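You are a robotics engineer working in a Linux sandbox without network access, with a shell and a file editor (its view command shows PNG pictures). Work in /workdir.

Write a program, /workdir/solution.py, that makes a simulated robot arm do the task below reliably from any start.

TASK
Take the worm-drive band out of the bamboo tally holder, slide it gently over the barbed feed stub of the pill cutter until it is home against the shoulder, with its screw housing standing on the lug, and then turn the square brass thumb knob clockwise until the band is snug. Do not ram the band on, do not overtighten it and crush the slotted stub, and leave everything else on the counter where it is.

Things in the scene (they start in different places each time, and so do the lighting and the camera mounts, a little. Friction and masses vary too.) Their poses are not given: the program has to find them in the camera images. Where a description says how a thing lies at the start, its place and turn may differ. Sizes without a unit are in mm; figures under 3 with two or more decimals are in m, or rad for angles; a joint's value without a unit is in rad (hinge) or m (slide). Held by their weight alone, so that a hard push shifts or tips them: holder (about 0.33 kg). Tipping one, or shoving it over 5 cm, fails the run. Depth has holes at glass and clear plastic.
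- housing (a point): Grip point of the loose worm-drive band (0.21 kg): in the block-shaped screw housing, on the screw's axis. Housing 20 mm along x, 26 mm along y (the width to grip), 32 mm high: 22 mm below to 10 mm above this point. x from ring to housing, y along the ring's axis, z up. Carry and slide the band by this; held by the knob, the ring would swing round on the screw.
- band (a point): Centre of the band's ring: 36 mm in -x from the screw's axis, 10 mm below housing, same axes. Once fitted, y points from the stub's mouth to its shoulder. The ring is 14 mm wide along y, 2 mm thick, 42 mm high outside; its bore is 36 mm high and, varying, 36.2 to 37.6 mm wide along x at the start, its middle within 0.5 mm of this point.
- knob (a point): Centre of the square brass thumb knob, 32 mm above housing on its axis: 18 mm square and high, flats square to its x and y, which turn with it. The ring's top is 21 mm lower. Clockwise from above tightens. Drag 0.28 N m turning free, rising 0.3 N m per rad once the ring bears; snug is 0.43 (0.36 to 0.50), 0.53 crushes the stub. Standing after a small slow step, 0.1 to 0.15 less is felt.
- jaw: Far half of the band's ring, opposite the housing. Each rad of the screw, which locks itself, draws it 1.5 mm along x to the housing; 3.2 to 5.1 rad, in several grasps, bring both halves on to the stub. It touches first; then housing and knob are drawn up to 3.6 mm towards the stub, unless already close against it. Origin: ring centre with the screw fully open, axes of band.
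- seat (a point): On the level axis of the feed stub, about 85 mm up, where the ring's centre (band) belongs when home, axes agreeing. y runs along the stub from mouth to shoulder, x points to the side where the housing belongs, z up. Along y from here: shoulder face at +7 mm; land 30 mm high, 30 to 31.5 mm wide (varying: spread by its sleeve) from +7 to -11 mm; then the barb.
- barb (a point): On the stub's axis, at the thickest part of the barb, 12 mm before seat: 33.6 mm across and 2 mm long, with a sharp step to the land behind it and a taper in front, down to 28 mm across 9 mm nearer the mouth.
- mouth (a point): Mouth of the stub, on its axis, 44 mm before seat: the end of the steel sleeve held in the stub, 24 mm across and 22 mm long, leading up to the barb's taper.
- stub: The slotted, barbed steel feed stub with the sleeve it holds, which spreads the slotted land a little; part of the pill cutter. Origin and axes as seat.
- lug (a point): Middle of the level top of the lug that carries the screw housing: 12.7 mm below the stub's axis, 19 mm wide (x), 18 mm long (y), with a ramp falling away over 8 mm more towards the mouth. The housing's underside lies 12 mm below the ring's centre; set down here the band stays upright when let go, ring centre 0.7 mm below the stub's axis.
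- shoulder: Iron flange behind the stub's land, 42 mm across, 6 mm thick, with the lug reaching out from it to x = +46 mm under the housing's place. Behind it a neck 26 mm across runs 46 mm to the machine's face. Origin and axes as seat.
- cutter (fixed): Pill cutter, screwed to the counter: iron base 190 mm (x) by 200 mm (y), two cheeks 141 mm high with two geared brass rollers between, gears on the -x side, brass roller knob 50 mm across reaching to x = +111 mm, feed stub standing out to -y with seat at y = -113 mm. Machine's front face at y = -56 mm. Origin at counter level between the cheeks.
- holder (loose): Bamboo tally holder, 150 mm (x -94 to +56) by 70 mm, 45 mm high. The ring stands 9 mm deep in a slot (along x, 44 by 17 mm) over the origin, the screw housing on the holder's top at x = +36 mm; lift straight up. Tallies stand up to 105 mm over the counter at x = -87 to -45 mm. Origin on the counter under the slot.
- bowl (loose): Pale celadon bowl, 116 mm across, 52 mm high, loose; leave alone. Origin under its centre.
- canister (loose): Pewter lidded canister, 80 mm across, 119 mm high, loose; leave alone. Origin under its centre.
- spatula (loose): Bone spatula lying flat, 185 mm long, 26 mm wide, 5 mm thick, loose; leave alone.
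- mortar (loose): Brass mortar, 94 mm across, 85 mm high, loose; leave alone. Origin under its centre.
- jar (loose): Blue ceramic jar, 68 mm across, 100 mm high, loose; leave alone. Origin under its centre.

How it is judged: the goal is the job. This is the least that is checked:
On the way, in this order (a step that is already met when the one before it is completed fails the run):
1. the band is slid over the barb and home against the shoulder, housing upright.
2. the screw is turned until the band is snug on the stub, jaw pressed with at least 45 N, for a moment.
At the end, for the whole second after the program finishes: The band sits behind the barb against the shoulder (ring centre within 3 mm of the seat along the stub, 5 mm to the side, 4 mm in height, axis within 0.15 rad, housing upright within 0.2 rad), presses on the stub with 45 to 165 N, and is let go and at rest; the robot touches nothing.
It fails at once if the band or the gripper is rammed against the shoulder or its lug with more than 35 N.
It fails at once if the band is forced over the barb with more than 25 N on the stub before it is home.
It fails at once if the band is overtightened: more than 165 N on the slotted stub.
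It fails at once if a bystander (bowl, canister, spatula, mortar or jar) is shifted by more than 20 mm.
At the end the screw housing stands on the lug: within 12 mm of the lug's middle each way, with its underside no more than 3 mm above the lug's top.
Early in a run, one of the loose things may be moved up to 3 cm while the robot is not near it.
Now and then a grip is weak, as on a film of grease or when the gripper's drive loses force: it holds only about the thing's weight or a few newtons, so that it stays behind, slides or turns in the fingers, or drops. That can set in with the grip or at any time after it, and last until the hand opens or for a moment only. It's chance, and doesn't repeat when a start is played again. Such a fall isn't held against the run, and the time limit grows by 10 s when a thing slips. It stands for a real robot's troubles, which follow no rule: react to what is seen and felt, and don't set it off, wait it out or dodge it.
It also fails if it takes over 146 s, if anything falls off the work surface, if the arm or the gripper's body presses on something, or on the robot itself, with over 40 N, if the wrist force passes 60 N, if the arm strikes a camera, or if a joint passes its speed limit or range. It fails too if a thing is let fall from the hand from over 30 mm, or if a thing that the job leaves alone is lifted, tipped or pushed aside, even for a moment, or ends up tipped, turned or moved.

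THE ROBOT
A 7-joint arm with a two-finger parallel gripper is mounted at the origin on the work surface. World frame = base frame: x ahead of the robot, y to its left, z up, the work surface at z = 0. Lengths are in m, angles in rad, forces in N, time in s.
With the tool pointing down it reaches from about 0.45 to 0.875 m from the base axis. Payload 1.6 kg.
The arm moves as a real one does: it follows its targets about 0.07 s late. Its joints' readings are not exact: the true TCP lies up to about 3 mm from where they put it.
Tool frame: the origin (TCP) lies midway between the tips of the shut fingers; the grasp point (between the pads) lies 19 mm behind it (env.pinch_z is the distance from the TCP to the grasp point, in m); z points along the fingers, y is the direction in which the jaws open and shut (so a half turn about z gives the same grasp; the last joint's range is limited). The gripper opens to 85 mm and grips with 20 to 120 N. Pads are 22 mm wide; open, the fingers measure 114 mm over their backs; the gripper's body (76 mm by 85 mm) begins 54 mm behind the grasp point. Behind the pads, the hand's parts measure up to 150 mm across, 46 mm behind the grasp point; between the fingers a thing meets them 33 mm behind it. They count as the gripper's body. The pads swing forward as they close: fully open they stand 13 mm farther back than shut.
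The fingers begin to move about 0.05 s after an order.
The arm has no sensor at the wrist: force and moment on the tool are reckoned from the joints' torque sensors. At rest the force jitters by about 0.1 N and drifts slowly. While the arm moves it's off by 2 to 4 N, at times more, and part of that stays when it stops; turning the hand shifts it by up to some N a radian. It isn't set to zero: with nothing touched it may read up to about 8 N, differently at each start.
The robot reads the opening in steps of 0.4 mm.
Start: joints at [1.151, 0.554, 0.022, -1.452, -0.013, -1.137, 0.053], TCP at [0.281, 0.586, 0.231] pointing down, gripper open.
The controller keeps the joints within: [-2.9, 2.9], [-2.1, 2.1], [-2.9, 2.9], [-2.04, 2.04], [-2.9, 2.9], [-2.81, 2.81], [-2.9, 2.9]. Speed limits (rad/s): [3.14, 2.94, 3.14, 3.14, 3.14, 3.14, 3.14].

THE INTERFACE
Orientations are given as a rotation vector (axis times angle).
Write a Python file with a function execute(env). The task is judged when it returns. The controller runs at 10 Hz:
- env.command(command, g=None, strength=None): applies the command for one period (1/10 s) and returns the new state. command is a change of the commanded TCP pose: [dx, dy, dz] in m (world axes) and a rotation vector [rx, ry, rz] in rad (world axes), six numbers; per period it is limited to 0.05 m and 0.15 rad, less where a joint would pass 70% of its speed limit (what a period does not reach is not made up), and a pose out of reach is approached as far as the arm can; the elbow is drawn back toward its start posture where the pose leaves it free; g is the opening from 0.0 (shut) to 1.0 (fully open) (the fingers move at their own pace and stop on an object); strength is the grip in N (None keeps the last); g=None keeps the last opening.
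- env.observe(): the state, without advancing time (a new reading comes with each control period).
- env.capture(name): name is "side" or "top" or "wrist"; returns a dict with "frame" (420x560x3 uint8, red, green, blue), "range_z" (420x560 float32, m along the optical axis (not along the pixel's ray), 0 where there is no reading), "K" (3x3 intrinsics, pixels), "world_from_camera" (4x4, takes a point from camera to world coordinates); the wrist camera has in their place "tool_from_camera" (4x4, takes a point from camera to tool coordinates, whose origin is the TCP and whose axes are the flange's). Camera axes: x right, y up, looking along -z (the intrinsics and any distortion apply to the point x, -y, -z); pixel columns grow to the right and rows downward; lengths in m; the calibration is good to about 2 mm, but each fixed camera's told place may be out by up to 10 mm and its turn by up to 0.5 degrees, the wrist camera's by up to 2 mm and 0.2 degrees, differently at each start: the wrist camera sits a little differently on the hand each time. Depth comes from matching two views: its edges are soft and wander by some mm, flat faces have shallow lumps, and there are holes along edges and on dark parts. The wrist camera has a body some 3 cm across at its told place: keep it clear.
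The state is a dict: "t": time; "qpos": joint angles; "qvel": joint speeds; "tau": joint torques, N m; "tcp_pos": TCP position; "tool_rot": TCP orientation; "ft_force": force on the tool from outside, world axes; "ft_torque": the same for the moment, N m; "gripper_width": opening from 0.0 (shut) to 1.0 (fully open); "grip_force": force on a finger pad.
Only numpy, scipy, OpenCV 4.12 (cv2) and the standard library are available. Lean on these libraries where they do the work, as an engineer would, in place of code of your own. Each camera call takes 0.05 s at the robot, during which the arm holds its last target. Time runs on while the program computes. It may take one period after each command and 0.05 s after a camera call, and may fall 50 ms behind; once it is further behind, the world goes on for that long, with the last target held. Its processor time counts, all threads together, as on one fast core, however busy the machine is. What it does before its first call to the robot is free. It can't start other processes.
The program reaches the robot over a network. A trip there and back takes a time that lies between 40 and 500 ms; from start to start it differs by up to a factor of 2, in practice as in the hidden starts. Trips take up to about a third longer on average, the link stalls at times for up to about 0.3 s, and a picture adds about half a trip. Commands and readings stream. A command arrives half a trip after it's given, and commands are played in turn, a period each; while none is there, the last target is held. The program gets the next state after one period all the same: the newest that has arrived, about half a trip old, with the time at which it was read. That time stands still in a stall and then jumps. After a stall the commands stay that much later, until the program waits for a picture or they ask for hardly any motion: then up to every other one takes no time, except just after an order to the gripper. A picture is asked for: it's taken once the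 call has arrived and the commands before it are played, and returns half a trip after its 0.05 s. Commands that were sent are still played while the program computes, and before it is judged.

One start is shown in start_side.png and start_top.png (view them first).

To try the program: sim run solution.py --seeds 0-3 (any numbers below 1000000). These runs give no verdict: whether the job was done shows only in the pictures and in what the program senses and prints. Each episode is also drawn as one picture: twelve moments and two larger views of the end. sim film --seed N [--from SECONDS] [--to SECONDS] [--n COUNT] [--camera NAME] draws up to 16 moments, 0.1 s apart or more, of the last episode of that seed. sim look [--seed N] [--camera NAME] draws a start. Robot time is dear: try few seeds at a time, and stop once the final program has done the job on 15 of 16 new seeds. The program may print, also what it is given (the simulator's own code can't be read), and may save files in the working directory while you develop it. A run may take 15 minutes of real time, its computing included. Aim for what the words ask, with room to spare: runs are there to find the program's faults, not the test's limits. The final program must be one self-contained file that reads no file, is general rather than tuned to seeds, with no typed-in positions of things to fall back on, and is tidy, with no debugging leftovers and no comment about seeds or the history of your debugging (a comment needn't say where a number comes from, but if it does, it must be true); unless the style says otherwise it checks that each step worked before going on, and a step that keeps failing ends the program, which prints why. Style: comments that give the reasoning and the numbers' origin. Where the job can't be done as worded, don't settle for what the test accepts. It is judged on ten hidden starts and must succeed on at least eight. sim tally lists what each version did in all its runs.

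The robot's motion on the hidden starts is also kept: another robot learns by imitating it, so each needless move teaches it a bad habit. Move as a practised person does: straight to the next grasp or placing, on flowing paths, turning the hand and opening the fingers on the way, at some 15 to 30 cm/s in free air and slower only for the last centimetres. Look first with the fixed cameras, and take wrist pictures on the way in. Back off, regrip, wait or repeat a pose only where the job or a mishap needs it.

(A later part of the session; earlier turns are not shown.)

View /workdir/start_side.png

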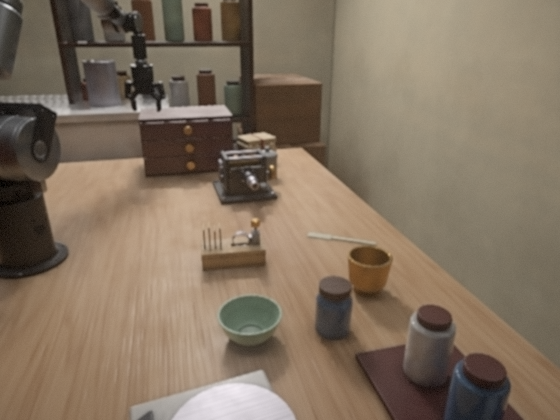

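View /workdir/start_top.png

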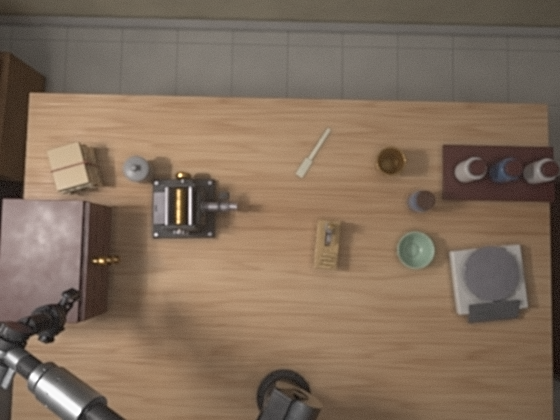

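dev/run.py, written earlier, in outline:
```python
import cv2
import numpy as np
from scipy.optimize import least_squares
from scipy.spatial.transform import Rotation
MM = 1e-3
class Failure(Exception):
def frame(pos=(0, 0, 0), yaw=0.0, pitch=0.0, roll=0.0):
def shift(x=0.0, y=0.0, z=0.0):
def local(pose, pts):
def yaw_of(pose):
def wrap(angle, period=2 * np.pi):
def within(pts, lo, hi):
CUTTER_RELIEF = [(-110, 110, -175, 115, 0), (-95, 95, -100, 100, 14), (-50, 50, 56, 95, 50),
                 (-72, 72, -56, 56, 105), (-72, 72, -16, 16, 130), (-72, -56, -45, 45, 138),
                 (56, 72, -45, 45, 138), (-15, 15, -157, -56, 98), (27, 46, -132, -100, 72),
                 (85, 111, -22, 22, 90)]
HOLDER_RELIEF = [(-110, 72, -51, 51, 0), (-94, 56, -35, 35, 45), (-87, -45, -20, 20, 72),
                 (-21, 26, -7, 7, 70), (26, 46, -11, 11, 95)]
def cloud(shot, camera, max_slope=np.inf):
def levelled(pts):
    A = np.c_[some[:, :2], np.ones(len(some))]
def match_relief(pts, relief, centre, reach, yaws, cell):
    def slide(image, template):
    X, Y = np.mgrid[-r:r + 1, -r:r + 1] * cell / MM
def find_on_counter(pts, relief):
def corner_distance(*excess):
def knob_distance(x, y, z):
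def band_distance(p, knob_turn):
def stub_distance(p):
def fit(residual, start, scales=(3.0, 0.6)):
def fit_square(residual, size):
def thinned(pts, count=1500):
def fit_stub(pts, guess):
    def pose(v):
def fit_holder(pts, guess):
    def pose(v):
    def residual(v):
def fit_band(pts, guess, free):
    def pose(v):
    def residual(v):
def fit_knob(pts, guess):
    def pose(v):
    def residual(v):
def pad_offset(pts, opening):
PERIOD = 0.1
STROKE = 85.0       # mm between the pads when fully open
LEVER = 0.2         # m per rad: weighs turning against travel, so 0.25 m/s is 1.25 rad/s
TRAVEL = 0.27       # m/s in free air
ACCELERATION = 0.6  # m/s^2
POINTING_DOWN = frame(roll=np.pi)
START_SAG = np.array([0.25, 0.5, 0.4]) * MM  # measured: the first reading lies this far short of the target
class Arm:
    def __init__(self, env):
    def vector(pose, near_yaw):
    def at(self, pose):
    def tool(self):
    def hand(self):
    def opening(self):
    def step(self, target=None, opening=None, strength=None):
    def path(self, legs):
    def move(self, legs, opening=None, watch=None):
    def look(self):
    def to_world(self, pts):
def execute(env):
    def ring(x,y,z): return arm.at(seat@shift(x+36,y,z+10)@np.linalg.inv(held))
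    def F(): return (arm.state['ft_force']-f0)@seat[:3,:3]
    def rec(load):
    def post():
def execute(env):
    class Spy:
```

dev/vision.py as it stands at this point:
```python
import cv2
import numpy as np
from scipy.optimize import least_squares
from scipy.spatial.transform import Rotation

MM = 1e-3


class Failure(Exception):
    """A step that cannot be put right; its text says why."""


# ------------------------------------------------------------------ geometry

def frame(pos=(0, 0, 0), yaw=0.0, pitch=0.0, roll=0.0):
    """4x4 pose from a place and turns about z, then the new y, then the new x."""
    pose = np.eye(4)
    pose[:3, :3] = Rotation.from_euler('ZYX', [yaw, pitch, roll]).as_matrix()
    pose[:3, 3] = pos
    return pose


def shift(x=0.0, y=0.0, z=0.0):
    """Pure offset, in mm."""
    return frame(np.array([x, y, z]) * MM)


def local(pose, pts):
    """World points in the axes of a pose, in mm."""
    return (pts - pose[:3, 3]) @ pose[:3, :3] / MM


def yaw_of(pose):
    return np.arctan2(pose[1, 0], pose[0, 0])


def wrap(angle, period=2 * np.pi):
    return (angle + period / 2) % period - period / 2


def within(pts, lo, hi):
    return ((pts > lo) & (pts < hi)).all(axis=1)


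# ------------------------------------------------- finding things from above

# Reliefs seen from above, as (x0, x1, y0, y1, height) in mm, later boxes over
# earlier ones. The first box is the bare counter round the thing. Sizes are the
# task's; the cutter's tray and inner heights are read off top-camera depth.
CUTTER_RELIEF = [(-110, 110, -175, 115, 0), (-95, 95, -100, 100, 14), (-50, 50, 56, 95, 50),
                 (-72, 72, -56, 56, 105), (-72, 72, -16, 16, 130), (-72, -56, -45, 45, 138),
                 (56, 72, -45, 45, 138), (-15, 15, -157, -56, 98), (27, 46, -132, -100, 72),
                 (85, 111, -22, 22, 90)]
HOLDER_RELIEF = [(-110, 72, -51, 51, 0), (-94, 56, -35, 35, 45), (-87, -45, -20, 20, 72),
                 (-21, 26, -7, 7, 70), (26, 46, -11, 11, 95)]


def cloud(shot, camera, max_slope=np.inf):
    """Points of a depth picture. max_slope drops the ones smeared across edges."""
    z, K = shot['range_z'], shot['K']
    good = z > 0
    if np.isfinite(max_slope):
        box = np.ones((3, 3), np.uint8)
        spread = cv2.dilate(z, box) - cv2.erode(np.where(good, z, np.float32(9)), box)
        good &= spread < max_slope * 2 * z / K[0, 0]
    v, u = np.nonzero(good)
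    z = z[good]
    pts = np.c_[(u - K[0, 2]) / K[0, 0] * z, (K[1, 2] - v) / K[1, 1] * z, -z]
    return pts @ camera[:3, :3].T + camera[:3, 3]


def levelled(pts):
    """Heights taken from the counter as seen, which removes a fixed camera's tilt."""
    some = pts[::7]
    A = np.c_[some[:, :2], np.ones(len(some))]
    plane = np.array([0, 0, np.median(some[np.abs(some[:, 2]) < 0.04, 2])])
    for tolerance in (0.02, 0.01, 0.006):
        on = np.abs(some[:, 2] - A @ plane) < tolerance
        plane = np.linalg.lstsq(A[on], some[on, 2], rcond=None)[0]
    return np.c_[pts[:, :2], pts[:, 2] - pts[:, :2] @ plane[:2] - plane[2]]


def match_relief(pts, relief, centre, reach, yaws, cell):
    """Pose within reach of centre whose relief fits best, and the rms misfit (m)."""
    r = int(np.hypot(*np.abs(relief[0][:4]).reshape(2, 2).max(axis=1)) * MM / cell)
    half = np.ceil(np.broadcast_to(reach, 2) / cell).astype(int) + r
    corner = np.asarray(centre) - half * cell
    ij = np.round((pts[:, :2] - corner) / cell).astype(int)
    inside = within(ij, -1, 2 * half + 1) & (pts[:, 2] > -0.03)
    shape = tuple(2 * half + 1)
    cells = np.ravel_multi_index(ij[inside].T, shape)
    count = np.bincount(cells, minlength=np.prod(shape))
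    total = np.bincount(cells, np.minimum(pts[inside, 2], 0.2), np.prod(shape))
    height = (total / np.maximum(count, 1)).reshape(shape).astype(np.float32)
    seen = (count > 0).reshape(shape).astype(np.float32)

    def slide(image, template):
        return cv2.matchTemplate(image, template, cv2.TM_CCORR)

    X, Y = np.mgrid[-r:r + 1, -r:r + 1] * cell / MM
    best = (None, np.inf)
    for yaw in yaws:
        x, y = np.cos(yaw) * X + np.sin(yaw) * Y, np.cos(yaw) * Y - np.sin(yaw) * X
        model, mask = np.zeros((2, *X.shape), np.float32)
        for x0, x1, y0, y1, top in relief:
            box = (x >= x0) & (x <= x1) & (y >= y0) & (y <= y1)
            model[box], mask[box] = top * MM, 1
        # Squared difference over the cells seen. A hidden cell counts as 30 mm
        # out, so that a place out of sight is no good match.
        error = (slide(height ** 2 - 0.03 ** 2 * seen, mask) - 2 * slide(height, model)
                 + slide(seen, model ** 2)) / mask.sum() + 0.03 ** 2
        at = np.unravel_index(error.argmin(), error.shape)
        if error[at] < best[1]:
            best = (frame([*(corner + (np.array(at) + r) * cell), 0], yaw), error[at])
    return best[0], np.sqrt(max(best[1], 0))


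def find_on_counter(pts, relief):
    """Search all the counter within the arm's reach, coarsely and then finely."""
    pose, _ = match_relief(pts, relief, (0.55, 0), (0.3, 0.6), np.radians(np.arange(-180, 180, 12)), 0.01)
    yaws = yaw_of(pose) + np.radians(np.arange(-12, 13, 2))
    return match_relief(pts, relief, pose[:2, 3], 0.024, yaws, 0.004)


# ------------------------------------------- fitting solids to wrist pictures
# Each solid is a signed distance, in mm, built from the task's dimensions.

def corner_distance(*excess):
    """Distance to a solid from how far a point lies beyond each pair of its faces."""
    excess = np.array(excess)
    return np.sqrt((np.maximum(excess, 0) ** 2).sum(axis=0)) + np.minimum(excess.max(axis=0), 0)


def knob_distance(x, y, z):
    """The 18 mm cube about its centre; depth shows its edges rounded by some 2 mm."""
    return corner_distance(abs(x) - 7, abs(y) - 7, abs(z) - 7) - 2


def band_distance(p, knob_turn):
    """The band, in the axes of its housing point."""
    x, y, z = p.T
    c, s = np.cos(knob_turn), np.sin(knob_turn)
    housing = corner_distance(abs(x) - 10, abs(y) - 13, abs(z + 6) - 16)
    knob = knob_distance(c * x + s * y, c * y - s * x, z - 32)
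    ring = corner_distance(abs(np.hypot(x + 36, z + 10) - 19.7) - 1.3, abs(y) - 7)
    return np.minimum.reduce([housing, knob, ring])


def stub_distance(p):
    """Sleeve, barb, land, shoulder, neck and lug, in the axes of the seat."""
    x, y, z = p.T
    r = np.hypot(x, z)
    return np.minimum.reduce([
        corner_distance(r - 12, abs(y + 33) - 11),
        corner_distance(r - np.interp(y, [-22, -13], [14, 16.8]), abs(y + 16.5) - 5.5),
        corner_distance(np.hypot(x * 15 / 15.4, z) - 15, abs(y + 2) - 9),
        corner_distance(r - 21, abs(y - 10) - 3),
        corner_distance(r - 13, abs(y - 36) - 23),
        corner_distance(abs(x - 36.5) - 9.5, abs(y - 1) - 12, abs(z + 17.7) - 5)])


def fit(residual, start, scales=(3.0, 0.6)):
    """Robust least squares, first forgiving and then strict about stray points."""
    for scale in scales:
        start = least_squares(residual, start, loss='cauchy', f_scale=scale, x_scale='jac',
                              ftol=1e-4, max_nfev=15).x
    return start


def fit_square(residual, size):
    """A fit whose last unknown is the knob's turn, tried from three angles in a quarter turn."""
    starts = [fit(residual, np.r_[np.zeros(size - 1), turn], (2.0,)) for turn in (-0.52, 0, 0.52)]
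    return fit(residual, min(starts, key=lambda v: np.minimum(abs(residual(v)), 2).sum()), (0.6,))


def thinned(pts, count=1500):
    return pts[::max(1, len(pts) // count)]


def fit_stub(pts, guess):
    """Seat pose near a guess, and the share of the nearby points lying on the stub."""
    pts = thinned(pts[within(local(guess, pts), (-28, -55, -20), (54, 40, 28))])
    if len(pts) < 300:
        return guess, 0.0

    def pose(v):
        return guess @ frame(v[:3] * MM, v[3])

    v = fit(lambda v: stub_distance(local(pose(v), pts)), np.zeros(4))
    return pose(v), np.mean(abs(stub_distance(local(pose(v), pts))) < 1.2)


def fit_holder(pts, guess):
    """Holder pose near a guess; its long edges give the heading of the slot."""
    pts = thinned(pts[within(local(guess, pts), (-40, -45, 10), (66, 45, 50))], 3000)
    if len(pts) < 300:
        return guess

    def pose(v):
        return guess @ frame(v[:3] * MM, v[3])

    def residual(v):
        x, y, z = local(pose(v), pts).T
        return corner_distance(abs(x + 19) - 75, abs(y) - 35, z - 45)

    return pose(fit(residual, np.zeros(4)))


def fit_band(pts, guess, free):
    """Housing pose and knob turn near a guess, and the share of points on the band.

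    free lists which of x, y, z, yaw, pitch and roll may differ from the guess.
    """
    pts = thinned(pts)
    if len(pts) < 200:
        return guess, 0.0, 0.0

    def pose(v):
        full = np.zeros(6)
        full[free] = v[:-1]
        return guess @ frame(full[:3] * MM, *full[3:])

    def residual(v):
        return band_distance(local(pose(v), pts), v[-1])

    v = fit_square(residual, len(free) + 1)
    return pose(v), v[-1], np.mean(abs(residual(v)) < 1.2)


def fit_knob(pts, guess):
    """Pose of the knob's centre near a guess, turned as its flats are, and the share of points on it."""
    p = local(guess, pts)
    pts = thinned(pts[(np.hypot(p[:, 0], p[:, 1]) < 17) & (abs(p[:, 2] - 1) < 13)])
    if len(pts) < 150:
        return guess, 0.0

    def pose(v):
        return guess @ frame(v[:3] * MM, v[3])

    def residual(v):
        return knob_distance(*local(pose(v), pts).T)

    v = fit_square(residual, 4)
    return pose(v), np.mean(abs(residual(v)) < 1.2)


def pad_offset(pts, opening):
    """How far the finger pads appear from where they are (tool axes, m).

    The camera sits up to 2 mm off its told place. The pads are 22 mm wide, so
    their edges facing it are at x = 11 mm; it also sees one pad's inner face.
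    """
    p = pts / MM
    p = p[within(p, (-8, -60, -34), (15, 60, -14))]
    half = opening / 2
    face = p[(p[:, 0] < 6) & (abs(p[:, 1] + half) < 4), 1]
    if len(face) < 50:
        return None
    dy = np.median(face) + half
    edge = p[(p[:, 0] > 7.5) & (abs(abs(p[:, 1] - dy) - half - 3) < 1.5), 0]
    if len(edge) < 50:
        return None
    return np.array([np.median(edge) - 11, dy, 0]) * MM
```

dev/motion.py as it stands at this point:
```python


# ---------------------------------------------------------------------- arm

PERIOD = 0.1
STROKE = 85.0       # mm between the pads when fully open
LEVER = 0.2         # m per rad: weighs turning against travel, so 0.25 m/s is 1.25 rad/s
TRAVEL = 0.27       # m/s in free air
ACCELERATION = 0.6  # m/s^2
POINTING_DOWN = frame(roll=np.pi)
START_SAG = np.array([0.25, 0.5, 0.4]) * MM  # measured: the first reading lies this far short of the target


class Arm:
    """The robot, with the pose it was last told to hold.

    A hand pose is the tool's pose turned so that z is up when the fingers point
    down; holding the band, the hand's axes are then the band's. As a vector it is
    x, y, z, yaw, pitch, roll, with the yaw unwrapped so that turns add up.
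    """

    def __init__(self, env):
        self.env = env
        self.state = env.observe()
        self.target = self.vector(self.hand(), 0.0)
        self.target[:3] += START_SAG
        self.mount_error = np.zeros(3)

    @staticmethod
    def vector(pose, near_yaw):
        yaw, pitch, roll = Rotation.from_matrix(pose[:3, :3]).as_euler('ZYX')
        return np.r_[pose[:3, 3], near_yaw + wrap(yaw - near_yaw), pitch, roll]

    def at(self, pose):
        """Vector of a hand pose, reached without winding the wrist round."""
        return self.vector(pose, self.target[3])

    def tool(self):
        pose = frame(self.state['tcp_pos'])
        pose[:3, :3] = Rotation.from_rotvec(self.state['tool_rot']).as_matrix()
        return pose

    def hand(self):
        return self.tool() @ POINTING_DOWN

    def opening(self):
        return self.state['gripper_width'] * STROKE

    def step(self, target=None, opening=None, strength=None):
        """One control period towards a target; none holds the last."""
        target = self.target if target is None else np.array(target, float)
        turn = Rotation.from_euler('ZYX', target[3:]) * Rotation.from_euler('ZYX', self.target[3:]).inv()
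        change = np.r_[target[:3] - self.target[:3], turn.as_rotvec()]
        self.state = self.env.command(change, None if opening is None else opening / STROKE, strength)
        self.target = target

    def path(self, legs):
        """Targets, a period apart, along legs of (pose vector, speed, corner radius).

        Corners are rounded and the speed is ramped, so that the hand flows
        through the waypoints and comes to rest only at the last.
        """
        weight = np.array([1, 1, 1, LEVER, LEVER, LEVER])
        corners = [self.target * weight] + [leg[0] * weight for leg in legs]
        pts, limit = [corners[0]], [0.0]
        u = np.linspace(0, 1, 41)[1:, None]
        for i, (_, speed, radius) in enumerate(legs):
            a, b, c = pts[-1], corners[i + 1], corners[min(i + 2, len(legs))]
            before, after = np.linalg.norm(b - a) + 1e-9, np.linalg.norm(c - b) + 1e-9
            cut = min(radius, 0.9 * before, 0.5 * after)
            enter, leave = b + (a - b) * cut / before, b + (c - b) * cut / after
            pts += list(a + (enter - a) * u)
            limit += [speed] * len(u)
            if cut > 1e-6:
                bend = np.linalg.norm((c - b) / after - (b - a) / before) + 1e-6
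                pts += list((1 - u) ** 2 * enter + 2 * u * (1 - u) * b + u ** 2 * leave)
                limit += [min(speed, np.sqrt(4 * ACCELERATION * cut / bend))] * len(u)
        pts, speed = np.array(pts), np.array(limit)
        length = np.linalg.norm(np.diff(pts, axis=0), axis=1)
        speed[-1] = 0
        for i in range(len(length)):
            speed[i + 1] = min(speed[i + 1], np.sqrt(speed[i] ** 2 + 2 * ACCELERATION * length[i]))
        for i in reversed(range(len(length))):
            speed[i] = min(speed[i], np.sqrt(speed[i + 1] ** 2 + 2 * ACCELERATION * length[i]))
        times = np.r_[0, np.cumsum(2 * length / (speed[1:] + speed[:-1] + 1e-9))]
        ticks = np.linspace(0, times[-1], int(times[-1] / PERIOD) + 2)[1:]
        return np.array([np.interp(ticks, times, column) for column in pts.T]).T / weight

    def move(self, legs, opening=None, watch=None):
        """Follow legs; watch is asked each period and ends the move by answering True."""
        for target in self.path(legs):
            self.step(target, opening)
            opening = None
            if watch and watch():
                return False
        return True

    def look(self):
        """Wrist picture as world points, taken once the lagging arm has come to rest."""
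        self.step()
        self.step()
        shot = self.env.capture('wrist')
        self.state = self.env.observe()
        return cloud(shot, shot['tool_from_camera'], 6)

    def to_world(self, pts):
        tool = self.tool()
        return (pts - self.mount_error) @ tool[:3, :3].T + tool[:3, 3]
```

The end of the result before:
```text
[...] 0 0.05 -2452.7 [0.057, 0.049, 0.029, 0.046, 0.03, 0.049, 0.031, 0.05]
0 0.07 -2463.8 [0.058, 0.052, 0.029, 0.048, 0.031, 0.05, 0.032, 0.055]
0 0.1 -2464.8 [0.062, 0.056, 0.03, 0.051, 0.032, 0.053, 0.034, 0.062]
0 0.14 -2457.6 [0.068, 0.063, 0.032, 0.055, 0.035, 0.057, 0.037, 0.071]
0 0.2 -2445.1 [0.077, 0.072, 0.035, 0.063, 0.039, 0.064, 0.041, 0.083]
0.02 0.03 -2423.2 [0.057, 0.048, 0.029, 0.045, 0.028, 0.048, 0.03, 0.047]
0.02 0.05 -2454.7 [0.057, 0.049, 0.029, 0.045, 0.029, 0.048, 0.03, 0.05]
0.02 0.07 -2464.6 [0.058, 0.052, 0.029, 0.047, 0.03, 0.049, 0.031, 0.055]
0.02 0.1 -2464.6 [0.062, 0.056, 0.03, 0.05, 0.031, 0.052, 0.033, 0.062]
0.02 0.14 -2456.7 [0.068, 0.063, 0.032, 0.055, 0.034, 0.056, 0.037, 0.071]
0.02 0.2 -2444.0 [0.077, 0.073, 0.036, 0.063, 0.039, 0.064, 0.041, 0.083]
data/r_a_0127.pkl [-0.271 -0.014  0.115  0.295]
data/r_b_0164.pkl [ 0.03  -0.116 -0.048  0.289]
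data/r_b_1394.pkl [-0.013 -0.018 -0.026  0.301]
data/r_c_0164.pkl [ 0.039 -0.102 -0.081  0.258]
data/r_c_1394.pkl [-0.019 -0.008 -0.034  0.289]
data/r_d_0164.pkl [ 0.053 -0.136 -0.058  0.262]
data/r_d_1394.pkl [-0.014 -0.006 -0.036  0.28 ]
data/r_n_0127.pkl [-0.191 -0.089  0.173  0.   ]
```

```bash
cd /workdir/dev; cat > mc.py <<'E'
import numpy as np,sys
from multiprocessing import Pool
th=np.arange(2.9,5.45,.02);prior=np.log(np.interp(th,[2.9,3.2,4.1,5.1,5.45],[.03,.3,1,.2,.02]))
def trial(a):
    seed,sig,rule=a;rng=np.random.default_rng(seed);t0=(rng.uniform(36.2,37.6)-rng.uniform(30,31.5))/1.5+rng.normal(0,.05)
    b=rng.normal(0,.1,3);n=rng.normal(0,sig);X=np.zeros((5,len(th)));X[3]=.28;P=np.diag([1,.12**2,.12**2,.008**2,.05**2]);sse=0*th;py=0;N=0
    def add(y,ang):
        nonlocal n,X,P,sse,py,N
        r=np.exp(-abs(y-py)/.085);py=y;n=n*r+sig*np.sqrt(1-r*r)*rng.normal();l=ang is not None
        m=b@[1,np.cos(y),np.sin(y)]+n+rng.normal(0,.011)+((.28+.3*max(0,ang-t0)) if l else 0)
        X[4]*=r;P[4]*=r;P[:,4]*=r;P[4,4]+=.05**2*(1-r*r);H=np.array([1,np.cos(y),np.sin(y),l,1]);e=m-H@X-(.3*np.maximum(0,ang-th) if l else 0)
        S=H@P@H+.012**2;K=P@H/S;X+=np.outer(K,e);P-=np.outer(K,K)*S;sse+=e*e/S;N+=1
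    for y in np.arange(0,1,.1):add(y,None)
    for a_ in np.arange(.1,2.9,.1):add(1-a_,a_)
    for y in np.arange(-1.9,1.24,.11):add(y,None)
    c=[2.9]*5
    for i in range(400):
        if c[-5]>3.0 and c[-5]-c[-4]<-.002: add(1.24-(c[-5]-2.9),c[-5])
        lp=prior-N/2*np.log(sse);p=np.exp(lp-lp.max());cdf=np.cumsum(p)/p.sum();lo,med,hi=np.interp([rule[0],.5,1-rule[1]],cdf,th)
        goal=min(lo+rule[2],max(med+rule[3],hi+rule[4]))
        v=np.clip((goal-c[-1])*.3,0,.04);v=v if v>.004 else 0
        c.append(c[-1]+v)
        if c[-1]==c[-6]:break
    return c[-1]-t0,i
if __name__=='__main__':
  with Pool(4) as p:
    for rule in[(.5,.5,.5,.5,0),(.02,.02,.8,.5,.25),(.05,.02,.8,.5,.25),(.05,.05,.8,.52,.25),(.1,.03,.8,.5,.25),(.2,.02,.75,.5,.25),(.1,.01,.85,.5,.25)]:
        s=str(rule)
        for sig in(.03,.045,.06,.075):
            r=np.array(p.map(trial,[(i,sig,rule) for i in range(1200)],50));x=r[:,0]
            s+=f' | {np.median(x):.2f} lo{100*np.mean(x<.23):.1f} hi{100*np.mean(x>.83):.1f} w{100*np.mean((x<.267)|(x>.733)):.1f}'
        print(s,r[:,1].mean().round())
E
OMP_NUM_THREADS=1 OPENBLAS_NUM_THREADS=1 python3 mc.py
```

```text
(0.5, 0.5, 0.5, 0.5, 0) | 0.50 lo0.1 hi0.0 w0.2 | 0.51 lo0.5 hi0.2 w3.0 | 0.53 lo2.5 hi1.0 w9.0 | 0.55 lo4.3 hi3.6 w17.0 51.0
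(0.02, 0.02, 0.8, 0.5, 0.25) | 0.51 lo0.0 hi0.0 w0.3 | 0.56 lo0.1 hi0.4 w3.9 | 0.57 lo1.7 hi1.3 w9.5 | 0.54 lo6.4 hi2.8 w17.1 55.0
(0.05, 0.02, 0.8, 0.5, 0.25) | 0.51 lo0.0 hi0.0 w0.3 | 0.57 lo0.1 hi0.6 w5.4 | 0.60 lo0.5 hi2.8 w13.6 | 0.59 lo3.2 hi4.6 w19.6 55.0
(0.05, 0.05, 0.8, 0.52, 0.25) | 0.52 lo0.1 hi0.0 w0.2 | 0.55 lo0.2 hi0.6 w4.0 | 0.58 lo0.9 hi2.1 w11.2 | 0.58 lo3.2 hi4.3 w18.7 53.0
(0.1, 0.03, 0.8, 0.5, 0.25) | 0.51 lo0.1 hi0.0 w0.2 | 0.56 lo0.2 hi0.6 w5.2 | 0.61 lo0.4 hi3.3 w16.6 | 0.63 lo2.0 hi7.0 w24.7 54.0
(0.2, 0.02, 0.75, 0.5, 0.25) | 0.51 lo0.0 hi0.0 w0.3 | 0.57 lo0.1 hi0.6 w5.8 | 0.62 lo0.3 hi4.3 w18.8 | 0.64 lo1.7 hi7.8 w27.7 54.0
(0.1, 0.01, 0.85, 0.5, 0.25) | 0.52 lo0.0 hi0.0 w0.5 | 0.60 lo0.0 hi1.3 w10.8 | 0.66 lo0.0 hi7.4 w26.7 | 0.68 lo0.7 hi12.4 w35.7 55.0
```

```bash
cd /workdir/dev; python3 - <<'E'
s=open('vision.py').read()
a=s.index("def knob_distance");b=s.index("def stub_distance")
s=s[:a]+'''def knob_distance(x, y, z):
    """The knob about its centre. The bevel and the round cap are read off wrist depth."""
    cube = corner_distance(abs(x) - 7.5, abs(y) - 7.5, abs(z) - 7.5) - 1.5
    return np.minimum(cube, corner_distance(np.hypot(x, y) - 7, abs(z - 5) - 5.4))


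def band_distance(p, knob_turn):
    """The band, in the axes of its housing point. The collar is read off wrist depth."""
    x, y, z = p.T
    c, s = np.cos(knob_turn), np.sin(knob_turn)
    return np.minimum.reduce([
        corner_distance(abs(x) - 9, abs(y) - 12, abs(z + 6) - 15) - 1,
        corner_distance(np.hypot(x, y) - 7, abs(z - 10) - 3),
        knob_distance(c * x + s * y, c * y - s * x, z - 32),
        corner_distance(abs(np.hypot(x + 36, z + 10) - 19.7) - 1.3, abs(y) - 7)])


'''+s[b:]
s=s.replace('''    pts = thinned(pts[within(local(guess, pts), (-28, -55, -20), (54, 40, 28))])
    if len(pts) < 300:
        return guess, 0.0
''','''    near = local(guess, pts)
    near = thinned(near[within(near, (-50, -70, -20), (75, 30, 28))], 300)
    # The top camera's place and turn can put the guess out by some 25 mm.
    offsets = np.mgrid[-28:29:4, -28:29:4, 0:1].reshape(3, -1).T
    support = [np.maximum(0, 3 - abs(stub_distance(near - offset))).sum() for offset in offsets]
    guess = guess @ shift(*offsets[np.argmax(support)])
    pts = thinned(pts[within(local(guess, pts), (-28, -55, -20), (54, 40, 28))])
    if len(pts) < 300:
        return guess, 0.0
''')
open('vision.py','w').write(s)
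s=open('motion.py').read()
a=s.index("    def move(self")
s=s[:a]+'''    def move(self, legs, opening=None, watch=None):
        """Follow legs to the end (True), or brake as soon as watch() holds (False)."""
        for target in self.path(legs):
            change = target - self.target
            self.step(target, opening)
            opening = None
            if watch and watch():
                for share in (0.6, 0.25):
                    self.step(self.target + share * change)
                return False
        return True

    def grip(self, width):
        """Shut the fingers; True once they press properly on something that wide (mm)."""
        self.step(opening=0, strength=GRIP)
        for _ in range(15):  # the fingers' travel, a round trip and a stall
            self.step()
            if self.holds(width):
                return True
        return False

    def holds(self, width):
        return self.state['grip_force'] > GRIP / 2 and abs(self.opening() - width + SQUASH) < 1.3

    def release(self):
        """Open the fingers; they need 0.05 s to start and 0.2 s to get clear."""
        self.step(opening=CLEAR)
        self.step()
        self.step()

    def look(self):
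        """Wrist picture as world points: those outside the fingers, and those between them."""
        self.step()  # the arm lags its target, so let it come to rest first
        self.step()
        shot = self.env.capture('wrist')
        self.state = self.env.observe()
        if np.linalg.norm(self.state['tcp_pos'] - self.target[:3]) > 6 * MM:
            self.target = self.at(self.hand())  # a pose out of reach is not made up
        pts = cloud(shot, shot['tool_from_camera'], 6)
        if self.mount_error is None:
            self.mount_error = pad_offset(pts, self.opening())
        pts -= self.mount_error
        x, y, z = pts.T / MM
        hand = (z < 3) & (abs(x) < 45) & ((abs(y) > self.opening() / 2 - 0.7) | (z < -58))
        tool = self.tool()
        return pts[~hand] @ tool[:3, :3].T + tool[:3, 3]
'''
s=s.replace("self.mount_error = np.zeros(3)","self.mount_error = None").replace("points: those outside the fingers, and those between them.","points, without those on the hand itself.")
s=s.replace("POINTING_DOWN =","""GRIP = 80.0         # N: across the knob's flats this bears over twice the snug torque
SQUASH = 2.0        # mm, measured: at that force the opening reads this much under the thing's width
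CLEAR = 44.0        # mm of opening: clears the housing (26) and the knob's corners (25.5) with room
POINTING_DOWN =""",1)
open('motion.py','w').write(s)
s=open('vision.py').read()
s=s.replace('''    if len(face) < 50:
        return None
''','''    if len(face) < 50:
        raise Failure('the wrist camera does not see the finger pads')
''').replace('''    if len(edge) < 50:
        return None
''','''    if len(edge) < 50:
        raise Failure('the wrist camera does not see the finger pads')
''')
open('vision.py','w').write(s)
E
cat > task.py <<'E'


# --------------------------------------------------------- feeling the screw

FREE_DRAG = 0.28    # N m while the screw turns free
DRAG_RISE = 0.3     # N m per rad once the ring bears
SNUG_TURN = 0.5     # rad past bearing: (0.43 - 0.28) / 0.3
FREE_TURN = 2.9     # rad that are sure to be free: the ring bears at 3.2 at the earliest


class ScrewGauge:
    """Works out from the wrist moment at what turn of the screw the ring began to bear.

    A threshold on the moment will not do. Measured in free air, the reading has
    a bias of some 0.1 N m that goes round with the hand's yaw, and an error of
    0.03 to 0.06 N m that wanders afresh with each 0.085 rad turned, however
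    slowly; snug is only 0.15 N m above free. So all readings, on the knob and
    off it, go into one Kalman filter for each possible bearing point. Its state
    is the bias (constant, cosine, sine), the drag and the wandering error.
    """

    WANDER, WANDER_TURN, JITTER = 0.05, 0.085, 0.012

    def __init__(self):
        self.bearing = np.arange(FREE_TURN, 7.0, 0.02)
        # Bore less land, each evenly spread, makes a triangle over 3.2 to 5.1 rad.
        # The tail allows for turn that was counted while the fingers slipped.
        self.prior = np.interp(self.bearing, [2.9, 3.2, 4.1, 5.1, 5.45], [0.03, 0.3, 1, 0.2, 0.02])
        self.mean = np.outer([0, 0, 0, FREE_DRAG, 0], np.ones_like(self.bearing))
        self.covariance = np.diag([1, 0.12, 0.12, 0.008, self.WANDER]) ** 2
        self.misfit = np.full_like(self.bearing, 1e-6)
        self.count = 0
        self.yaw = np.inf

    def add(self, yaw, moment, turn=None):
        """One reading; turn is the screw's angle, or None with the fingers off the knob."""
        if abs(yaw - self.yaw) < 0.005:
            return  # standing, the drag eases off; in a stall the reading repeats
        keep = np.exp(-abs(yaw - self.yaw) / self.WANDER_TURN)
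        self.yaw = yaw
        fade = np.array([1, 1, 1, 1, keep])
        self.mean *= fade[:, None]
        self.covariance *= np.outer(fade, fade)
        self.covariance[4, 4] += self.WANDER ** 2 * (1 - keep ** 2)

        terms = np.array([1, np.cos(yaw), np.sin(yaw), turn is not None, 1])
        surprise = moment - terms @ self.mean
        if turn is not None:
            surprise -= DRAG_RISE * np.maximum(0, turn - self.bearing)
        variance = terms @ self.covariance @ terms + self.JITTER ** 2
        gain = self.covariance @ terms / variance
        self.mean += np.outer(gain, surprise)
        self.covariance -= np.outer(gain, gain) * variance
        self.misfit += surprise ** 2 / variance
        self.count += 1

    def bearing_points(self, shares):
        """Turns below which the bearing point lies with the given probabilities."""
        # The size of the noise differs from run to run; this form leaves it open.
        weight = self.prior * (self.misfit / self.misfit.min()) ** (-self.count / 2)
        return np.interp(shares, np.cumsum(weight) / weight.sum(), self.bearing)

    def goal(self):
        """Turn to stop at on the evidence so far.

        Snug spans 0.27 to 0.73 rad past bearing and the stub is crushed at 0.83.
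        Aim at the middle; go on while it may well be slack, but not while it may
        well be near crushing.
        """
        early, likely, late = self.bearing_points([0.03, 0.5, 0.95])
        return min(early + 0.8, max(likely + SNUG_TURN, late + 0.25))


# ------------------------------------------------------------------- the job

HOUSING_WIDTH, KNOB_WIDTH = 26.0, 18.0
# The knob's top is 41 mm above the housing point and the hand's inner links are
# 52 mm behind the TCP, so the TCP goes 9 mm below that point. It goes 1 mm
# outward too, which keeps the leading pad off the shoulder's rim.
HOUSING_GRIP = shift(1, 0, -9)
# The fingertips end 4 mm below the knob, 8 mm above ring and shoulder.
KNOB_GRIP = shift(0, 0, -13)
IN_HOLDER = shift(36, 0, 67)         # housing point, from the holder's origin
SEAT = shift(0, -113, 85)            # from the cutter's origin
HOUSING_FROM_RING = shift(36, 0, 10)
# Passing the barb the ring may be 0.7 mm low (lug) to 1.2 mm high (barb).
PASSING_HEIGHT = 0.25
# At home the ring's near half is put almost against the land (the gap is 2.3 to
# 3.6 mm), so that tightening hardly draws the knob away under the fingers.
HOME_SIDE, HOME_HEIGHT = -2.4, -0.7
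KNOB_AT_HOME = shift(HOME_SIDE + 36, 0, HOME_HEIGHT + 42)
# Hand height for carrying: the ring, 22 mm lower, clears the tallest loose thing (119 mm).
CARRY_HEIGHT = 0.145
TRIES = 4


class Mishap(Exception):
    """A step went wrong in a way that another try may put right."""


class Job:
    def __init__(self, env):
        self.arm = Arm(env)
        shot = env.capture('top')
        pts = levelled(cloud(shot, shot['world_from_camera']))
        cutter, cutter_misfit = find_on_counter(pts, CUTTER_RELIEF)
        self.holder, holder_misfit = find_on_counter(pts, HOLDER_RELIEF)
        # True matches leave about 23 and 13 mm.
        if cutter_misfit > 0.035 or holder_misfit > 0.022:
            raise Failure('the top camera does not show both the cutter and the holder')
        self.seat = cutter @ SEAT
        self.held = np.linalg.inv(HOUSING_GRIP)  # housing point in the hand's axes
        self.knob_turn = 0.0                     # knob's heading in the band's axes

    def run(self):
        arm = self.arm
        # Swing round the base, since a straight line would cut inside the arm's
        # reach, and stay at the start's height until over the cutter.
        view = arm.at(self.holder_view())
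        swing = (arm.target + view) / 2
        swing[:2] *= np.mean([np.hypot(*end[:2]) for end in (arm.target, view)]) / np.hypot(*swing[:2])
        swing[2] = arm.target[2]
        arm.move([(swing, TRAVEL, 0.25), (view, TRAVEL, 0)], opening=CLEAR + 6)
        band = self.find_in_holder(arm.look())
        if band is None:
            raise Failure('the wrist camera does not find the band in the holder')
        for _ in range(TRIES):
            try:
                knob = self.fit_on(band)
                break
            except Mishap as mishap:
                print(f'Recovering: {mishap}')
                band = self.recover()
        else:
            raise Failure(f'the band is not home after {TRIES} tries')
        self.tighten(knob)

    # ---- taking the band

    def holder_view(self):
        """Just over the knob, with the whole band in sight beyond the fingertips."""
        return self.holder @ shift(25, 0, 140)

    def find_in_holder(self, pts):
        # The holder may have been moved by 3 cm since the top picture, itself 2 cm out.
        yaws = yaw_of(self.holder) + np.radians(np.arange(-18, 19, 3))
        guess, _ = match_relief(pts, HOLDER_RELIEF, self.holder[:2, 3], 0.055, yaws, 0.004)
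        self.holder = fit_holder(pts, guess)
        guess = self.holder @ IN_HOLDER
        band, self.knob_turn, share = fit_band(
            pts[within(local(guess, pts), (-62, -22, -18), (20, 22, 48))], guess, [0, 1, 2])
        self.log('holder', local(guess, band[:3, 3]), share, self.arm.mount_error * 1e3)
        return band if share > 0.7 else None

    def take(self, band):
        """Come down round the housing and grip it."""
        arm = self.arm
        grip = band @ HOUSING_GRIP
        # The fingertips line up while still above the knob's top.
        arm.move([(arm.at(grip @ shift(z=56)), 0.2, 0.012), (arm.at(grip), 0.12, 0)])
        self.held = np.linalg.inv(HOUSING_GRIP)
        if not arm.grip(HOUSING_WIDTH):
            raise Mishap('no firm grip on the housing')

    def carry(self):
        """Lift straight out of the slot and go to where the wrist camera sees the stub."""
        arm = self.arm
        clear, top = arm.target.copy(), arm.target.copy()
        clear[2] += 0.012  # the ring stands 9 mm deep
        top[2] = CARRY_HEIGHT
        legs = [(clear, 0.1, 0), (top, TRAVEL, 0.05), (self.stub_view(), TRAVEL, 0)]
        if not arm.move(legs, watch=lambda: not arm.holds(HOUSING_WIDTH)):
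            raise Mishap('the band slipped on the way')

    def stub_view(self):
        """Short of the mouth, above it and to the ring's side, so the hand hides none of the stub."""
        view = self.arm.at(self.seat @ shift(5, -85, 0))
        view[2] = CARRY_HEIGHT
        return view

    def sight(self):
        """Measure band and stub in one picture, so that the camera's errors cancel."""
        pts = self.arm.look()
        hand = self.arm.hand()
        held, turn, share = fit_held_band(pts, hand, self.held)
        self.log('held', held[:3, 3] * 1e3, np.degrees(Arm.vector(held, 0)[3:]), share)
        if share < 0.7:
            raise Mishap('the band is not seen in the fingers')
        self.held, self.knob_turn = held, turn
        _, _, z, _, pitch, _ = Arm.vector(held, 0)
        if z < -3 * MM or abs(pitch) > 0.45:
            raise Mishap('the band has slid too far in the fingers')
        seat, share = fit_stub(pts[local(hand, pts)[:, 2] < -30], self.seat)
        self.log('seat', local(self.seat, seat[:3, 3]), np.degrees(yaw_of(seat) - yaw_of(self.seat)), share)
        if share < 0.6:
            raise Failure('the wrist camera does not find the stub')
        self.seat = seat
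        self.arm.env.note('seat', seat); self.arm.env.note('held', held)

    # ---- sliding it on

    def ring_at(self, x, y, z):
        """Hand pose that puts the ring's centre there (mm, the seat's axes)."""
        return self.arm.at(self.seat @ shift(x, y, z) @ HOUSING_FROM_RING @ np.linalg.inv(self.held))

    def ring(self):
        """Where the ring's centre was at the last reading (mm, the seat's axes)."""
        return local(self.seat, (self.arm.hand() @ self.held @ np.linalg.inv(HOUSING_FROM_RING))[:3, 3])

    def fit_on(self, band):
        """Take the band from where it stands and leave it home; returns the knob's pose."""
        arm = self.arm
        self.take(band)
        self.arm.env.mark('lift')
        if self.on_stub(band):
            self.slide_home(self.ring()[1], arm.state['ft_force'])
        else:
            self.carry()
            self.sight()
            self.arm.env.mark('insert')
            no_load = arm.state['ft_force']
            # Round the sleeve the ring has 6 mm of room, so this part can be brisk.
            speed, y = 0.045, -30
            legs = [(self.ring_at(0, -66, PASSING_HEIGHT), 0.16, 0.012),
                    (self.ring_at(0, y, PASSING_HEIGHT), speed, 0)]
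            if not arm.move(legs, watch=lambda: np.linalg.norm(arm.state['ft_force'] - no_load) > 10):
                raise Mishap('the band met the mouth of the stub')
            self.slide_home(y, no_load)
        self.arm.env.mark('open')
        arm.release()
        return self.go_to_knob()

    def on_stub(self, band):
        """Whether the band stands upright with its housing on the lug or its ramp."""
        x, y, z = local(self.seat, band[:3, 3])
        return abs(x - 36) < 8 and -34 < y < 5 and abs(z - 9) < 6 and band[2, 2] > 0.95

    def slide_home(self, y, no_load):
        """Ease the ring over the barb until the shoulder is felt, yielding sideways to any rub."""
        arm = self.arm
        self.arm.env.mark('barb')
        give = np.zeros(3)
        for _ in range(100):
            force = (arm.state['ft_force'] - no_load) @ self.seat[:3, :3]
            reached = self.ring()[1]
            if abs(arm.opening() - HOUSING_WIDTH + SQUASH) > 2:
                raise Mishap('the band slipped out of the fingers at the stub')
            if reached > -2 and y > 0 and force[1] < -3:
                self.log('home', self.ring(), y, force, give)
                return
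            if np.linalg.norm(force) > 14:
                raise Mishap('the band snags on the stub')
            if y >= 3 and reached > 2:
                return  # no shoulder felt: the band may have stayed behind, which the next picture tells
            # Forces under 3 N may be the sensor's own error, or the band's weight.
            give += 0.03 * (force - np.clip(force, -3, 3))
            # Readings come up to 0.7 s late, so the target is kept within 6 mm of the
            # last one: against a hard stop the arm, some 3 N/mm stiff, stays under 20 N.
            # The pace falls from 20 mm/s to 3 mm/s at the shoulder.
            y = max(y, min(y + np.clip(0.3 * (0.5 - y), 0.3, 2.0), reached + 6, 3))
            settle = np.clip((y + 3) / 3, 0, 1)  # the ring is past the barb from y = -4
            arm.step(self.ring_at(give[0] + settle * HOME_SIDE, y,
                                  give[2] + PASSING_HEIGHT + settle * (HOME_HEIGHT - PASSING_HEIGHT)))
        raise Mishap('the band does not get home')

    # ---- tightening

    def flat_near(self, knob_yaw, yaw):
        """The hand yaw nearest to yaw that puts the pads on the knob's flats."""
        return yaw + wrap(knob_yaw - yaw, np.pi / 2)

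    def go_to_knob(self):
        """Rise from the housing to the knob, winding the wrist back; check the band is home."""
        arm = self.arm
        self.gauge = ScrewGauge()
        guess = self.seat @ KNOB_AT_HOME
        over = arm.at(guess @ KNOB_GRIP)
        wound = over.copy()
        # The last joint counts clockwise. Starting it near -1.2 rad leaves room
        # for a half turn within its 2.9 rad either way.
        wound[3] = self.flat_near(yaw_of(self.seat) + self.knob_turn, over[3] + arm.state['qpos'][6] + 1.2)
        arm.move([(over, 0.15, 0.008), (wound, TRAVEL, 0)], watch=self.feel_free)
        knob = self.find_knob(guess)
        if knob is None:
            raise Mishap('the band is not standing home on the lug')
        return knob

    def feel_free(self):
        """Teach the gauge the sensor's bias while the open hand turns."""
        if self.arm.opening() > CLEAR - 4:
            self.gauge.add(self.arm.at(self.arm.hand())[3], self.arm.state['ft_torque'][2])

    def find_knob(self, guess):
        """The knob's pose if it shows the band upright and home, else None."""
        knob, share = fit_knob(self.arm.look(), guess)
        x, y, z = local(self.seat @ KNOB_AT_HOME, knob[:3, 3])
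        self.log('knob', np.array([x, y, z]), share)
        return knob if share > 0.7 and abs(x) < 4.5 and abs(y) < 2.2 and abs(z) < 2.5 else None

    def tighten(self, knob):
        """Turn the knob in strokes, winding back between them, until the band is snug."""
        arm = self.arm
        turned = 0.0
        for _ in range(2 + TRIES):
            start = arm.at(knob @ KNOB_GRIP)
            start[3] = self.flat_near(yaw_of(knob), arm.target[3])
            arm.move([(start, 0.1, 0)])
            snug = False
            self.arm.env.mark('grip')
            if arm.grip(KNOB_WIDTH):
                self.arm.env.mark('turn2' if turned else 'turn1')
                snug = self.stroke(turned)
            self.arm.env.mark('open')
            turned += start[3] - arm.target[3]
            self.log('turned', turned, self.gauge.bearing_points([.03, .5, .97]), np.sqrt(self.gauge.misfit.min() / self.gauge.count) * .05, arm.state['qpos'][6])
            arm.release()
            if snug:
                return self.finish(knob, turned)
            knob_yaw = arm.target[3]
            start[3] = self.flat_near(knob_yaw, start[3])
            arm.move([(start, TRAVEL, 0)], watch=self.feel_free)
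            knob = self.find_knob(knob)
            if knob is None:
                raise Failure('the band came away from the shoulder while being tightened')
            # If the fingers slipped round the knob, it has turned less than the hand.
            self.log('short', (yaw_of(knob) - knob_yaw + 0.3) % (np.pi / 2) - 0.3)
            turned -= (yaw_of(knob) - knob_yaw + 0.3) % (np.pi / 2) - 0.3
        raise Failure('the band does not come snug')

    def stroke(self, turned):
        """One clockwise turn of the gripped knob; True if it ends with the band snug."""
        arm = self.arm
        start = arm.target.copy()
        # The drag swings the ring against the shoulder, which pushes the knob back with
        # about 5 N. Leaning 1.5 mm towards the shoulder meets that and keeps the band square.
        lean = np.r_[self.seat[:3, 1] * 1.5 * MM, 0, 0, 0]
        brisk = turned < 1.0
        turn = pace = 0.0
        for _ in range(200):
            reached = start[3] - arm.at(arm.hand())[3]
            if not arm.holds(KNOB_WIDTH):
                print('Recovering: the fingers slipped on the knob')
                return False
            if reached > 0.08:  # by then the pads have wound up and the screw moves
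                self.gauge.add(start[3] - reached, arm.state['ft_torque'][2], turned + reached)
            # The first stroke is sure to be free. Later ones go at 0.3 rad/s, so that
            # the hand is at most 0.2 rad ahead of what has been felt.
            if brisk:
                left = FREE_TURN - turned - turn
                pace = min(pace + 0.03, 0.1, np.sqrt(0.03 * max(left, 0)), left)
                if left < 0.005:
                    return False
            else:
                left = self.gauge.goal() - turned - turn
                pace = min(0.03, left, reached + 0.22 - turn) if left > 0.015 else 0
                if left <= 0.015 and turn - reached < 0.01:
                    return True
                if arm.state['qpos'][6] > 2.5:
                    return False
            turn += max(pace, 0)
            arm.step(start + lean * min(1, turn / 0.06) - [0, 0, 0, turn, 0, 0])
        raise Failure('the hand does not turn')

    def finish(self, knob, turned):
        """Lift the hand clear and see that the band has stayed home."""
        away = self.arm.at(knob @ shift(z=30))
        away[3] = self.arm.target[3]
        self.arm.move([(away, 0.2, 0)])
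        if self.find_knob(knob) is None:
            raise Failure('the band is tightened, but not seen home against the shoulder')
        torque = FREE_DRAG + DRAG_RISE * (turned - self.gauge.bearing_points([0.95, 0.5, 0.05]))
        print(f'Band home and snug after {turned:.2f} rad: about {torque[1]:.2f} N m '
              f'({torque[0]:.2f} to {torque[2]:.2f}).')

    # ---- after a mishap

    def recover(self):
        raise Failure('no recovery yet')

    def log(self, *a):
        np.set_printoptions(suppress=True, precision=2, linewidth=150)
        print(*[round(float(x), 3) if isinstance(x, float) else x for x in a])


def fit_held_band(pts, hand, expected):
    """Housing pose in the hand's axes, the knob's turn and the share of points on the band."""
    guess = hand @ expected
    pts = pts[within(local(guess, pts), (-62, -12, -35), (20, 12, 45))]
    band, turn, share = fit_band(pts, guess, [0, 2, 4])
    return np.linalg.inv(hand) @ band, turn, share


def execute(env):
    try:
        Job(env).run()
    except Failure as failure:
        print(f'Stopped: {failure}')
E
cat vision.py motion.py task.py wrap.py | sed 's/TAG/e/' > run.py; cd ..; sim run dev/run.py --seeds 4-9
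```

```text
seed 4: ran (38.73 s, 0.46 s of it while the program computed)
  peaks (forces smoothed over 0.04 s; joint_speed as a share of its limit): {'wrist_N': 15.81, 'joint_speed': 0.36}
  printed:
    holder [ 0.45 -1.15 -0.45] 0.958 [ 0.61 -0.9   0.  ]
    held [-0.91 -0.    9.52] [0.   0.34 0.  ] 0.982
    seat [  2.03 -13.1   -1.75] -0.362 0.904
    home [-1.97  0.13 -0.48] 2.377 [-0.03 -3.82  8.73] [0.  0.  0.4]
    knob [ 0.76  0.29 -0.73] 0.977
    turned 2.9 [3.15 4.11 5.3 ] 0.039 1.537
    knob [ 1.01 -0.38 -0.11] 0.984
    short 0.037
    turned 4.813 [4.04 4.17 4.32] 0.04 0.785
    knob [-0.71 -0.72 -0.13] 0.982
    Band home and snug after 4.81 rad: about 0.47 N m (0.43 to 0.51).
    /workdir/dev/data/r_e_4354.pkl [('lift', 7.2), ('insert', 10.3), ('barb', 11.6), ('open', 16.0), ('grip', 19.2), ('turn1', 20.0), ('open', 23.2), ('grip', 27.5), ('turn2', 28.3), ('open', 35.3)]
seed 5: ran (32.83 s, 0.38 s of it while the program computed)
  peaks (forces smoothed over 0.04 s; joint_speed as a share of its limit): {'wrist_N': 13.72, 'joint_speed': 0.36}
  printed:
    holder [-0.37  0.15 -0.46] 0.947 [ 1.61 -0.41  0.  ]
    held [-0.68  0.    9.63] [ 0.   -0.27 -0.  ] 0.981
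    seat [-4.15 -8.21 -1.01] -0.864 0.9
    home [-2.33  1.11 -0.55] 2.947 [-1.5  -3.83  3.37] [0. 0. 0.]
    knob [-0.57  1.54 -1.03] 0.98
    turned 2.9 [3.15 4.11 5.3 ] 0.16 1.885
    knob [-0.47  0.75  0.18] 0.981
    short 0.044
    turned 3.846 [2.93 3.2  4.54] 0.142 0.099
    knob [-0.4  -0.01 -0.13] 0.971
    Band home and snug after 3.85 rad: about 0.47 N m (0.15 to 0.55).
    /workdir/dev/data/r_e_0182.pkl [('lift', 6.9), ('insert', 9.9), ('barb', 11.2), ('open', 15.0), ('grip', 17.6), ('turn1', 18.2), ('open', 21.4), ('grip', 25.5), ('turn2', 26.1), ('open', 29.8)]
seed 6: ran (37.96 s, 0.49 s of it while the program computed)
  peaks (forces smoothed over 0.04 s; joint_speed as a share of its limit): {'wrist_N': 12.21, 'joint_speed': 0.37}
  printed:
    holder [ 0.93 -1.75 -0.46] 0.956 [ 0.23 -0.28  0.  ]
    held [-0.52  0.    9.51] [0.   0.24 0.  ] 0.981
    seat [-4.86 -5.55  1.4 ] -1.876 0.893
    home [-2.1   0.15 -0.68] 2.784 [ 0.65 -3.08  6.66] [0.   0.   0.55]
    knob [ 0.04  0.61 -1.36] 0.991
    turned 2.9 [3.15 4.11 5.3 ] 0.097 1.769
    knob [0.08 0.21 0.53] 0.979
    short 0.032
    turned 4.728 [3.91 4.18 4.87] 0.114 0.959
    knob [-0.59 -3.65 -0.45] 0.969
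    Stopped: the band is tightened, but not seen home against the shoulder
    /workdir/dev/data/r_e_0467.pkl [('lift', 7.0), ('insert', 9.6), ('barb', 10.9), ('open', 15.6), ('grip', 18.4), ('turn1', 19.2), ('open', 22.4), ('grip', 26.9), ('turn2', 27.7), ('open', 34.5)]
seed 7: ran (33.17 s, 0.38 s of it while the program computed)
  peaks (forces smoothed over 0.04 s; joint_speed as a share of its limit): {'wrist_N': 12.54, 'joint_speed': 0.37}
  printed:
    holder [-0.13 -2.31 -0.61] 0.941 [ 0.09 -1.4   0.  ]
    held [-0.56  0.    9.43] [ 0.    0.15 -0.  ] 0.979
    seat [-10.37  -4.38   0.21] -2.003 0.896
    home [-2.06  0.33 -0.49] 2.572 [ 2.08 -3.82  1.52] [0. 0. 0.]
    knob [ 0.39  0.72 -0.63] 0.98
    turned 2.9 [3.15 4.11 5.3 ] 0.045 1.561
    knob [ 0.6  -0.18  0.67] 0.98
    short 0.051
    turned 4.259 [3.52 3.66 3.83] 0.045 0.146
    knob [-0.17 -0.39  0.24] 0.971
    Band home and snug after 4.26 rad: about 0.46 N m (0.42 to 0.50).
    /workdir/dev/data/r_e_0827.pkl [('lift', 6.3), ('insert', 8.2), ('barb', 9.5), ('open', 13.6), ('grip', 16.5), ('turn1', 17.1), ('open', 20.3), ('grip', 24.4), ('turn2', 25.0), ('open', 30.1)]
seed 8: ran (39.44 s, 0.42 s of it while the program computed)
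  peaks (forces smoothed over 0.04 s; joint_speed as a share of its limit): {'wrist_N': 13.6, 'joint_speed': 0.36}
  printed:
    holder [-0.46 -0.69 -0.45] 0.959 [-0.12 -1.58  0.  ]
    held [-0.41  0.    9.31] [ 0.    0.31 -0.  ] 0.977
    seat [2.07 1.93 0.45] -0.561 0.893
    home [-2.1  -0.32 -0.66] 1.573 [ 2.12 -3.35  0.19] [0. 0. 0.]
    knob [ 0.17  0.08 -1.06] 0.983
    turned 2.9 [3.15 4.11 5.3 ] 0.071 1.099
    knob [-0.3  -0.64 -0.48] 0.985
    short 0.014
    turned 5.08 [4.07 4.34 4.59] 0.064 0.647
    knob [-1.11 -0.   -0.43] 0.976
    Band home and snug after 5.08 rad: about 0.50 N m (0.44 to 0.57).
    /workdir/dev/data/r_e_0439.pkl [('lift', 7.4), ('insert', 9.9), ('barb', 11.2), ('open', 15.6), ('grip', 18.6), ('turn1', 19.4), ('open', 22.6), ('grip', 26.9), ('turn2', 27.7), ('open', 36.0)]
seed 9: ran (34.58 s, 0.41 s of it while the program computed)
  peaks (forces smoothed over 0.04 s; joint_speed as a share of its limit): {'wrist_N': 11.46, 'joint_speed': 0.37}
  printed:
    holder [-0.31 -1.15 -0.6 ] 0.963 [0.28 0.19 0.  ]
    held [-0.78  0.    9.43] [ 0.   -0.05  0.  ] 0.982
    seat [-14.68  -5.35   1.13] -0.451 0.902
    home [-2.41  0.8  -0.69] 2.511 [ 0.27 -3.09 -1.32] [0. 0. 0.]
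    knob [-0.68  1.61 -1.3 ] 0.98
    turned 2.9 [3.15 4.11 5.3 ] 0.06 1.444
    knob [-0.29  0.57  0.22] 0.98
    short 0.033
    turned 4.564 [3.63 3.84 4.08] 0.063 0.273
    knob [-0.95  0.82 -0.2 ] 0.981
    Band home and snug after 4.56 rad: about 0.50 N m (0.44 to 0.55).
    /workdir/dev/data/r_e_1034.pkl [('lift', 7.2), ('insert', 9.5), ('barb', 10.8), ('open', 14.4), ('grip', 17.0), ('turn1', 17.6), ('open', 20.8), ('grip', 24.8), ('turn2', 25.4), ('open', 31.5)]
seed 4 drawn, picture: /workdir/pics/film_22_4.png
seed 5 drawn, picture: /workdir/pics/film_22_5.png
seed 6 drawn, picture: /workdir/pics/film_22_6.png
seed 7 drawn, picture: /workdir/pics/film_22_7.png
seed 8 drawn, picture: /workdir/pics/film_22_8.png
seed 9 drawn, picture: /workdir/pics/film_22_9.png
6 run
```

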